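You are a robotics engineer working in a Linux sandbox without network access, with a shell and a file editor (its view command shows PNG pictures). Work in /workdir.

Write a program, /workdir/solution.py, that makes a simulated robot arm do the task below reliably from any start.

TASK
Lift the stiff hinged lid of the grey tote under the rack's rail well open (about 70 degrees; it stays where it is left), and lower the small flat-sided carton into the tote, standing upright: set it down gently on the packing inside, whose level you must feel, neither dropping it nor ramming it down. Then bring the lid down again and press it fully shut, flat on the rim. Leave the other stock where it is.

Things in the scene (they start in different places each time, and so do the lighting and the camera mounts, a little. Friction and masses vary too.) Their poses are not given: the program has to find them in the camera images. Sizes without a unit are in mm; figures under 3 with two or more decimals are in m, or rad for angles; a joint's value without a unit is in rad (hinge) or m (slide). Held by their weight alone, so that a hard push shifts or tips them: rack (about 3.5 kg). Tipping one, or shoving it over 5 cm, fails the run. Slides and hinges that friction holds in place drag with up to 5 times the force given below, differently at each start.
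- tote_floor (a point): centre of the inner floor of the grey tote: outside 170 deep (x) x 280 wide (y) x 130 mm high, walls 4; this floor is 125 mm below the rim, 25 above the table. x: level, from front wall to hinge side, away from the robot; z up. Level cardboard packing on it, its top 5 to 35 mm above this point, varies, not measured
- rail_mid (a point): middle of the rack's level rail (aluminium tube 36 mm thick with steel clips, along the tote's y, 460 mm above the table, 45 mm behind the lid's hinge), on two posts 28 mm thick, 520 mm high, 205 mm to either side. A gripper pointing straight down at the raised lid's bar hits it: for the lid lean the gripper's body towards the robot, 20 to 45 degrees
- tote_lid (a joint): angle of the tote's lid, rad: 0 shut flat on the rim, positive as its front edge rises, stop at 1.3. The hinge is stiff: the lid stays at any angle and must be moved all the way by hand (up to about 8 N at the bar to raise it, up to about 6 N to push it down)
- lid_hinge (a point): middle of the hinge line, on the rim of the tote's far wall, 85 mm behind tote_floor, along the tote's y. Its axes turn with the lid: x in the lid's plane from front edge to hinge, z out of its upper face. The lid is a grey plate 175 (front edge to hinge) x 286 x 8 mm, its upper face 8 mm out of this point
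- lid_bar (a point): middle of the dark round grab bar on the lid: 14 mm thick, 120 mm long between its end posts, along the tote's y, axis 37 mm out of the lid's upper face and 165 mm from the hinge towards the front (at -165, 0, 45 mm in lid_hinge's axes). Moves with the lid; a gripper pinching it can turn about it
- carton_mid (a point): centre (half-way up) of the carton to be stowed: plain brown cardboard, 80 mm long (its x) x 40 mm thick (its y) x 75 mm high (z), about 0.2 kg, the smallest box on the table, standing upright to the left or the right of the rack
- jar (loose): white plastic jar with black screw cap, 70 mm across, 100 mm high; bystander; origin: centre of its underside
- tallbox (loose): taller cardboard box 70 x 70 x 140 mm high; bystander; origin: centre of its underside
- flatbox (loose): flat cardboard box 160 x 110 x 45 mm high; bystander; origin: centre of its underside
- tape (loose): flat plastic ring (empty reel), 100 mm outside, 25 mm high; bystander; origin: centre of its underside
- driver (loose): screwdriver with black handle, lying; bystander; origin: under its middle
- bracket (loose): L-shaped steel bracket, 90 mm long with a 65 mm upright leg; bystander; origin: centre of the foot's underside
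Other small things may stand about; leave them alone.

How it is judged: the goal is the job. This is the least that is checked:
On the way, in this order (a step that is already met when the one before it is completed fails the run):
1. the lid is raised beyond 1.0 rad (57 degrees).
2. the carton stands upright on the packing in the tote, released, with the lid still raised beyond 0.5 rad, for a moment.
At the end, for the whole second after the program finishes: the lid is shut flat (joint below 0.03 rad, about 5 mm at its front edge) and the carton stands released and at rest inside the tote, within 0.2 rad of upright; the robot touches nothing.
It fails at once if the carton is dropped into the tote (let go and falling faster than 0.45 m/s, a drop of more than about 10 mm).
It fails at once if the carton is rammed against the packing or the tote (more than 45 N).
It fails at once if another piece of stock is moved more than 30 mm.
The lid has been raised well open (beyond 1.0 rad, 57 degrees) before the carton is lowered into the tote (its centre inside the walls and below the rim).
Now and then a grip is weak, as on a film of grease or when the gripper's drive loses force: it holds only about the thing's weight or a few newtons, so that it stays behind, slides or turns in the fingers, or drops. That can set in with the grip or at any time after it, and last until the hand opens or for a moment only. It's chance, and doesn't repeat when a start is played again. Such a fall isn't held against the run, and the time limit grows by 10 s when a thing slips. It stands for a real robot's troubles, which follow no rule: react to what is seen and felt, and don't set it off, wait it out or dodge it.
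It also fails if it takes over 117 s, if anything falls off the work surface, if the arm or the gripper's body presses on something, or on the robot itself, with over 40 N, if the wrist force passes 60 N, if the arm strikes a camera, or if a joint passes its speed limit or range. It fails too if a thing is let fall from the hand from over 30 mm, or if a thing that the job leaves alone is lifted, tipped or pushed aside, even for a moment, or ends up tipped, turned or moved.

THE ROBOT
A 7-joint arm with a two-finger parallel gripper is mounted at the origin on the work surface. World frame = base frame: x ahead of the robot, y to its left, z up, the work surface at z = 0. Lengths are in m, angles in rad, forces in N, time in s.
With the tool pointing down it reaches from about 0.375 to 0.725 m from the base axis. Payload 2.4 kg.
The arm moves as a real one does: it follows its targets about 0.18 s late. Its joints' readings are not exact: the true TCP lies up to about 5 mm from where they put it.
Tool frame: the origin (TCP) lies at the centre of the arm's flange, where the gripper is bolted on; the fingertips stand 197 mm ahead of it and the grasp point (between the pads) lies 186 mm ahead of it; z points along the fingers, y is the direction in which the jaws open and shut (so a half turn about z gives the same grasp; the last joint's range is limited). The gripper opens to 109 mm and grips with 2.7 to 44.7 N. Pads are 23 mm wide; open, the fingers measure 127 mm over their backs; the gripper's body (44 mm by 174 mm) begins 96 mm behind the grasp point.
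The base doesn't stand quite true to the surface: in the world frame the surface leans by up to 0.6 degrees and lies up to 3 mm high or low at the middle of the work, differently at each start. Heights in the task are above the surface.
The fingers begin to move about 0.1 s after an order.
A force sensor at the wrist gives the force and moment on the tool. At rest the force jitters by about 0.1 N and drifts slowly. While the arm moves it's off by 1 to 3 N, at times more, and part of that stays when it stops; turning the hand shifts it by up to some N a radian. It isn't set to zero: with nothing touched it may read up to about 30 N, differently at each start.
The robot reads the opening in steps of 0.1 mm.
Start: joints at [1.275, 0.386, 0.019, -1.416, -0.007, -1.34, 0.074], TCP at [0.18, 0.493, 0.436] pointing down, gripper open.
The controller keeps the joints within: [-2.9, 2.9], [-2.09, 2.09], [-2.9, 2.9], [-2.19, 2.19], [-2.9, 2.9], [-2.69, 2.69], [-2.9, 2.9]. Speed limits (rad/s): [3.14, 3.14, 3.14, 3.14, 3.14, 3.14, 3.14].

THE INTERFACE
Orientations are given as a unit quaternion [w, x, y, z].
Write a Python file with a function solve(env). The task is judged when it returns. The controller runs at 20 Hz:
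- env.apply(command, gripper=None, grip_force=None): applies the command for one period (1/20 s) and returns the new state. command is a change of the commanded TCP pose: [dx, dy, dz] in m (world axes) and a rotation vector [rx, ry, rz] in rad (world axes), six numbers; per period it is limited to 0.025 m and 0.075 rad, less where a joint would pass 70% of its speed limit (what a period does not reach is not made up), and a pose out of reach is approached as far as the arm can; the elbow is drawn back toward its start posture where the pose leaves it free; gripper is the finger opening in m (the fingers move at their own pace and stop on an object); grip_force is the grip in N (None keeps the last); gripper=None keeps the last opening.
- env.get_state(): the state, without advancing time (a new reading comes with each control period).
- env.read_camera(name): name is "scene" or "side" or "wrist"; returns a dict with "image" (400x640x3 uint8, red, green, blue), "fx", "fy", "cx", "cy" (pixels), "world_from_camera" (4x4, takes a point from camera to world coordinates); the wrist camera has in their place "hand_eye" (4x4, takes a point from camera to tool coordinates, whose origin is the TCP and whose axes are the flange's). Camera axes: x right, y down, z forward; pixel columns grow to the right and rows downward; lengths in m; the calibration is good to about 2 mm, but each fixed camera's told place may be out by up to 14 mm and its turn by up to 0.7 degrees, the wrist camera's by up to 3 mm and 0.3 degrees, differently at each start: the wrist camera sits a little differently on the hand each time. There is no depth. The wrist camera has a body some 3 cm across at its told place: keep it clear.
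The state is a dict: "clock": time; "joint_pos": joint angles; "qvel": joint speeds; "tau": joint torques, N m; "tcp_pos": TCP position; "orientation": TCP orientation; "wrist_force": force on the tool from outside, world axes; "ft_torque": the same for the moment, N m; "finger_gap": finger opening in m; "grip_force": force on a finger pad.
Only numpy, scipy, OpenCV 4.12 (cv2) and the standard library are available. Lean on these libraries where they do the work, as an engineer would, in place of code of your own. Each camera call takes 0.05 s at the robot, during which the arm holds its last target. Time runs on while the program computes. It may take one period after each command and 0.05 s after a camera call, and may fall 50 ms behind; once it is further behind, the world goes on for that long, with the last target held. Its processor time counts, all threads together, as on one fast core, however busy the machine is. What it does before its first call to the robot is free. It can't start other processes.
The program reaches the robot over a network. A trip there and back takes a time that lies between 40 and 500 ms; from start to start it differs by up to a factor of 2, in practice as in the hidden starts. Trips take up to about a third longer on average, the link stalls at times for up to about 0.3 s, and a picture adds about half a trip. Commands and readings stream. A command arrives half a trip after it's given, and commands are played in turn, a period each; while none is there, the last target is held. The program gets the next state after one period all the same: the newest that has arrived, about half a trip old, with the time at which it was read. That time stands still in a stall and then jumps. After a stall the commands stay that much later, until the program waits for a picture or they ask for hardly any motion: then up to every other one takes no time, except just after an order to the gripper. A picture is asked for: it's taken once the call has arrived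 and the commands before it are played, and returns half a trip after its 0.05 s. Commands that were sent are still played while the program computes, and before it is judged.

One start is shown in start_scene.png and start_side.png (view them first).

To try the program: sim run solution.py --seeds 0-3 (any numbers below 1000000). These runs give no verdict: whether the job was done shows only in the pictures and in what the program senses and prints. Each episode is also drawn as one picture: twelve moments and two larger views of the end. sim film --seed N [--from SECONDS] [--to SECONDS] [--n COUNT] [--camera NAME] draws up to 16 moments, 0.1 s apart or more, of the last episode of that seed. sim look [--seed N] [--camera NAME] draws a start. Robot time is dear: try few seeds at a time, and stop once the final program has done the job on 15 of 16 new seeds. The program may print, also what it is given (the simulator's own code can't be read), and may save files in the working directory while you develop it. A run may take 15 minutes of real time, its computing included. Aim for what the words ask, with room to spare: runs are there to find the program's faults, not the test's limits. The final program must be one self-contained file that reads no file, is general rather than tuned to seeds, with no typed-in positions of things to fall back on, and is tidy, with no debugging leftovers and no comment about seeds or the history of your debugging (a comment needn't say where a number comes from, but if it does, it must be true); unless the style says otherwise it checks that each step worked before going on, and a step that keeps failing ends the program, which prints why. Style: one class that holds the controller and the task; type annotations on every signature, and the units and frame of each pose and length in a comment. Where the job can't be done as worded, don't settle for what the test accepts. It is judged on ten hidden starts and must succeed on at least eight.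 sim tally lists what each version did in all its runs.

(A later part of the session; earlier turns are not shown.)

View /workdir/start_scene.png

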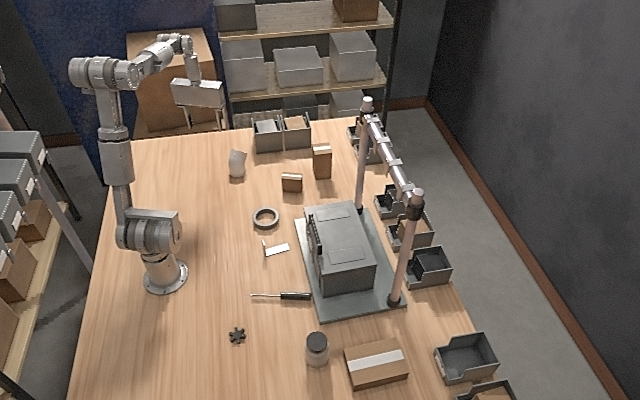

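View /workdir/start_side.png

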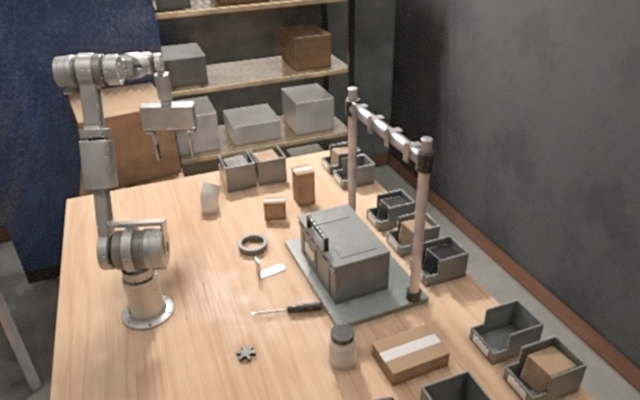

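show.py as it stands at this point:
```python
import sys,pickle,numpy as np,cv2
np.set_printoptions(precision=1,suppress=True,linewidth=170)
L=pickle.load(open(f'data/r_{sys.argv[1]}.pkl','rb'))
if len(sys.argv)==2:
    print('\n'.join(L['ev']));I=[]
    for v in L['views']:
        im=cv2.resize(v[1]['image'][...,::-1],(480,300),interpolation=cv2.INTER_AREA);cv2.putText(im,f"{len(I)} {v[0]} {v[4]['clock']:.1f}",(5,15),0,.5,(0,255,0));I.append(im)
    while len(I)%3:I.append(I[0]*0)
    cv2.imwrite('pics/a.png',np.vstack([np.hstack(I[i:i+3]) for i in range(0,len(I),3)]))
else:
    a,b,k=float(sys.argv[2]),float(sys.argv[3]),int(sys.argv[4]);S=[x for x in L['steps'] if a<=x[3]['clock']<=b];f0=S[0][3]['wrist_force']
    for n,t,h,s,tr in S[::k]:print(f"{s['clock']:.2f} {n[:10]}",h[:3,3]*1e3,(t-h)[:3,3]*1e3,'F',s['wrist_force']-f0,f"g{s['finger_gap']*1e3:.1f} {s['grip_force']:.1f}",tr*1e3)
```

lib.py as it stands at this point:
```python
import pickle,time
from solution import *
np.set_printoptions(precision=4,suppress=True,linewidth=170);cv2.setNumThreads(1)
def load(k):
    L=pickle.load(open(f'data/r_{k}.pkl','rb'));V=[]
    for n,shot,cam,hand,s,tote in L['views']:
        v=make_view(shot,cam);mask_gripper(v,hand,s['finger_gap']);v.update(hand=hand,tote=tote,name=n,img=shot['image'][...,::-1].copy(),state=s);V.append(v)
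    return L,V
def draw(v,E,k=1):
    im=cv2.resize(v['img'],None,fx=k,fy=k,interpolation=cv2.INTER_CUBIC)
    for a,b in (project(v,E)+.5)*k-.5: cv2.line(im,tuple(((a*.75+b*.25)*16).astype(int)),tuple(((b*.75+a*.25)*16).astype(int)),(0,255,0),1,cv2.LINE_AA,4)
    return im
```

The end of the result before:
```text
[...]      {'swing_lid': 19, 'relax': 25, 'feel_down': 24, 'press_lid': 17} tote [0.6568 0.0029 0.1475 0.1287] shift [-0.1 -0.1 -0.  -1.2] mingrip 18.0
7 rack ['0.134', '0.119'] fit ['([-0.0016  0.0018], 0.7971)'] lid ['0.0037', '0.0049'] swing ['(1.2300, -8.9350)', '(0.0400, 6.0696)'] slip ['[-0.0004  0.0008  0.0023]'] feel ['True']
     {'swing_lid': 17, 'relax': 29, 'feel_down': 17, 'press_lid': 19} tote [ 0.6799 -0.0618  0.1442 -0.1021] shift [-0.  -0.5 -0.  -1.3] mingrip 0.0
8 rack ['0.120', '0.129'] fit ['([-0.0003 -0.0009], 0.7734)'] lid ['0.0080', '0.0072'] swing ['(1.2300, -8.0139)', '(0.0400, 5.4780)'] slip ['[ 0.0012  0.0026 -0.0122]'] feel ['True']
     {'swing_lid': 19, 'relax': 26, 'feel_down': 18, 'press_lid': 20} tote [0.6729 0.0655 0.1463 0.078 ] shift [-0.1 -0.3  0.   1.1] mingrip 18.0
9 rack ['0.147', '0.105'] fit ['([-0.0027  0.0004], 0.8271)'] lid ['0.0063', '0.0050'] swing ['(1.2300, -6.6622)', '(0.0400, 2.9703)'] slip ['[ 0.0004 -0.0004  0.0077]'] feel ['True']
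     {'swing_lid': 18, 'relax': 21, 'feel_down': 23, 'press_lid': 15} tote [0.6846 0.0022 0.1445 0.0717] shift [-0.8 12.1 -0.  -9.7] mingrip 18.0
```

```bash
cd /workdir; python3 show.py 7 | sed -n '18,50p'; python3 show.py 7 30 33.5 2; cat > t.py <<'E'
from lib import *
R=[]
for k in (5,9):
    L,V=load(k);T=V[3]['tote'];R.append(np.hstack([draw(V[i],rack_edges(T,V[i]['eye'])) for i in (3,-1)]))
cv2.imwrite('pics/b.png',np.vstack(R))
E
python3 t.py
```

View /workdir/pics/a.png

View /workdir/pics/b.png

```text
 19.00       relax -> None
 19.50       fingers -> 0.0296
 20.76     release_bar -> None
 20.76   open_lid -> None
 24.88         search_plane -> (0.2707, [ 0.4617 -0.354 ], 3.1200)
 24.88         fit_edges -> ([ 0.462  -0.3545  0.0692  3.1137  0.0124], 1.0000)
 24.88       carton_in_view -> P[ 0.462  -0.3545  0.0692][-0.028  0.     0.   ]
 24.88     survey -> P[ 0.462  -0.3545  0.0692][-0.028  0.     0.   ]
 27.27         search_plane -> (0.3024, [ 0.462  -0.3545], 3.1200)
 27.27         fit_edges -> ([ 0.4617 -0.3547  0.0678  3.112   0.0122], 1.0000)
 27.27       carton_in_view -> P[ 0.4617 -0.3547  0.0678][-0.03  0.    0.  ]
 29.38       fingers -> 0.0399
 29.38     grasp_carton -> True
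 31.02     carry_into_tote -> False
 33.60         search_plane -> (0.2684, [ 0.46   -0.3543], 0.0000)
 33.60         search_plane -> (0.2397, [ 0.458  -0.3563], 0.0000)
 33.60         fit_edges -> ([ 0.4605 -0.3542  0.0686 -0.0318  0.0123], 1.0000)
 33.60       carton_in_view -> P[ 0.4605 -0.3542  0.0686][-0.032  0.     0.   ]
 33.60     survey -> P[ 0.4605 -0.3542  0.0686][-0.032  0.     0.   ]
 35.83         search_plane -> (0.3039, [ 0.4585 -0.3542], 3.1200)
 35.83         fit_edges -> ([ 0.4602 -0.3543  0.0677  3.1075  0.0122], 1.0000)
 35.83       carton_in_view -> P[ 0.4602 -0.3543  0.0677][-0.034  0.     0.   ]
 38.03       fingers -> 0.0399
 38.03     grasp_carton -> True
 41.77     carry_into_tote -> True
 42.06         fit_edges -> ([-0.0004  0.0008  0.0023 -0.0005  0.      0.0122], 1.0000)
 42.06       slip_in_hand -> [-0.0004  0.0008  0.0023]
 45.96       feel_down -> True
 46.41       relax -> None
 47.01       fingers -> 0.0696
 47.01     set_down -> None
 48.94         search_plane -> (0.3079, [ 0.5784 -0.0498], 3.0400)
 48.94         search_plane -> (0.2881, [ 0.5802 -0.052 ], 3.0400)
30.02 carry_into [ 460.8 -354.6   89.5] [ 1.3 -0.3 85.3] F [0. 0. 0.] g26.9 0.0 [-0.1  0.   0.7]
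30.12 carry_into [ 461.2 -355.2  114.6] [ 0.8  0.3 60.2] F [-0.1  1.6 -0.2] g4.2 0.0 [-0.1  0.   0.7]
30.22 carry_into [ 461.5 -355.4  139. ] [ 0.6  0.5 35.8] F [-0.8  1.5  0.9] g0.6 0.0 [-0.1  0.   0.7]
30.32 carry_into [ 461.9 -355.9  160.9] [ 0.1  1.1 13.9] F [-0.6 -0.2  1.8] g0.5 0.0 [-0.1  0.   0.7]
30.43 carry_into [ 461.4 -355.5  170.1] [0.7 0.6 4.7] F [-0.3  0.8  1.1] g0.5 0.0 [-0.1  0.   0.7]
30.52 carry_into [ 461.2 -355.1  172.5] [0.9 0.2 2.3] F [0.2 0.7 0.4] g0.5 0.0 [-0.1  0.   0.7]
30.62 carry_into [ 461.1 -355.1  173.3] [1.  0.3 1.5] F [0.2 0.6 0.6] g0.5 0.0 [-0.1  0.   0.7]
30.72 carry_into [ 461.1 -355.2  173.8] [1.  0.3 1. ] F [0.1 0.6 0.5] g0.5 0.0 [-0.1  0.   0.7]
30.82 carry_into [ 461.6 -354.7  174. ] [ 0.4 -0.1  0.7] F [-0.1  0.6  0.4] g0.5 0.0 [-0.1  0.   0.7]
30.92 carry_into [ 462.1 -354.3  174.2] [-0.1 -0.6  0.6] F [-0.1  0.7  0.2] g0.5 0.0 [-0.1  0.   0.7]
31.02 carry_into [ 462.2 -354.2  174.4] [-0.2 -0.6  0.4] F [0.2 0.5 0.1] g0.5 0.0 [-0.1  0.   0.7]
31.12 stow_carto [ 462.2 -354.4  174.5] [-0.1 -0.5 11.6] F [-0.3  0.7  0.1] g0.5 0.0 [-0.1  0.   0.7]
31.22 stow_carto [ 462.1 -354.6  174.6] [-0.  -0.3 38.5] F [-0.1  0.4  0. ] g0.5 0.0 [-0.1  0.   0.7]
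31.32 stow_carto [ 461.7 -354.5  175.8] [ 0.4 -0.4 63.6] F [ 0.3  0.3 -0.6] g0.5 0.0 [-0.1  0.   0.7]
31.42 stow_carto [ 461.7 -354.3  186.4] [ 0.4 -0.5 62.9] F [ 0.1  1.4 -1.1] g0.5 0.0 [-0.1  0.   0.7]
31.52 stow_carto [ 462.3 -355.1  209.6] [-0.3  0.2 39.6] F [ 0.2 -0.3  1.6] g0.5 0.0 [-0.1  0.   0.7]
31.62 stow_carto [ 462.6 -355.8  230. ] [-0.5  1.  19.3] F [-0.6 -0.3  0.4] g0.5 0.0 [-0.1  0.   0.7]
31.72 stow_carto [ 462.3 -355.9  242.6] [-0.3  1.   6.6] F [-0.1  0.3  0.8] g0.5 0.0 [-0.1  0.   0.7]
31.82 stow_carto [ 461.7 -355.5  246.9] [0.4 0.7 2.3] F [-0.1  0.8  0.8] g0.5 0.0 [-0.1  0.   0.7]
31.93 stow_carto [ 461.3 -355.4  248. ] [0.7 0.6 1.3] F [-0.2  0.7  0.3] g0.5 0.0 [-0.1  0.   0.7]
32.02 stow_carto [ 461.3 -355.4  248.4] [0.8 0.5 0.9] F [-0.1  0.4  0.5] g0.5 0.0 [-0.1  0.   0.7]
32.12 stow_carto [ 461.6 -355.   248.6] [0.5 0.2 0.7] F [-0.2  0.7  0.1] g0.5 0.0 [-0.1  0.   0.7]
32.22 survey [ 461.9 -354.7  248.7] [-7.1 -2.2  3.7] F [0.1 0.5 0.4] g0.5 0.0 [-0.1  0.   0.7]
32.32 survey [ 462.2 -354.3  248.8] [-23.5  -6.9  13. ] F [-0.1  0.6  0.3] g0.5 0.0 [-0.1  0.   0.7]
32.42 survey [ 461.7 -354.4  249.6] [-38.8 -11.1  21.2] F [-0.   0.3 -0.1] g2.9 0.0 [-0.1  0.   0.7]
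32.52 survey [ 457.2 -355.5  254.5] [-40.1 -11.5  19.7] F [0.4 0.7 0.3] g15.2 0.0 [-0.1  0.   0.7]
32.62 survey [ 443.5 -360.1  261.8] [-26.4  -6.9  12.5] F [1.1 0.9 0.7] g29.6 0.0 [-0.1  0.   0.7]
32.72 survey [ 428.4 -365.7  269.2] [-11.3  -1.4   5.1] F [-0.9  0.6 -0.7] g44.2 0.0 [-0.1  0.   0.7]
32.83 survey [ 417.1 -370.9  273.4] [0.1 3.8 0.9] F [-1.6 -1.4 -0.1] g60.2 0.0 [-0.1  0.   0.7]
32.92 survey [ 417.  -368.9  274.3] [ 0.2  1.9 -0.1] F [ 0.1  0.  -0.1] g73.8 0.0 [-0.1  0.   0.7]
33.02 survey [ 419.5 -365.2  274.5] [-2.4 -1.9 -0.2] F [0.  1.2 0.1] g88.4 0.0 [-0.1  0.   0.7]
33.12 survey [ 418.8 -365.6  274.5] [-1.7 -1.4 -0.3] F [-0.1 -0.2  0.2] g103.0 0.0 [-0.1  0.   0.7]
33.23 survey [ 418.2 -366.2  274.5] [-1.1 -0.9 -0.3] F [0.4 0.3 0.2] g108.2 0.0 [-0.1  0.   0.7]
33.33 survey [ 418.  -366.3  274.5] [-0.9 -0.8 -0.3] F [0.4 0.5 0.4] g108.9 0.0 [-0.1  0.   0.7]
```

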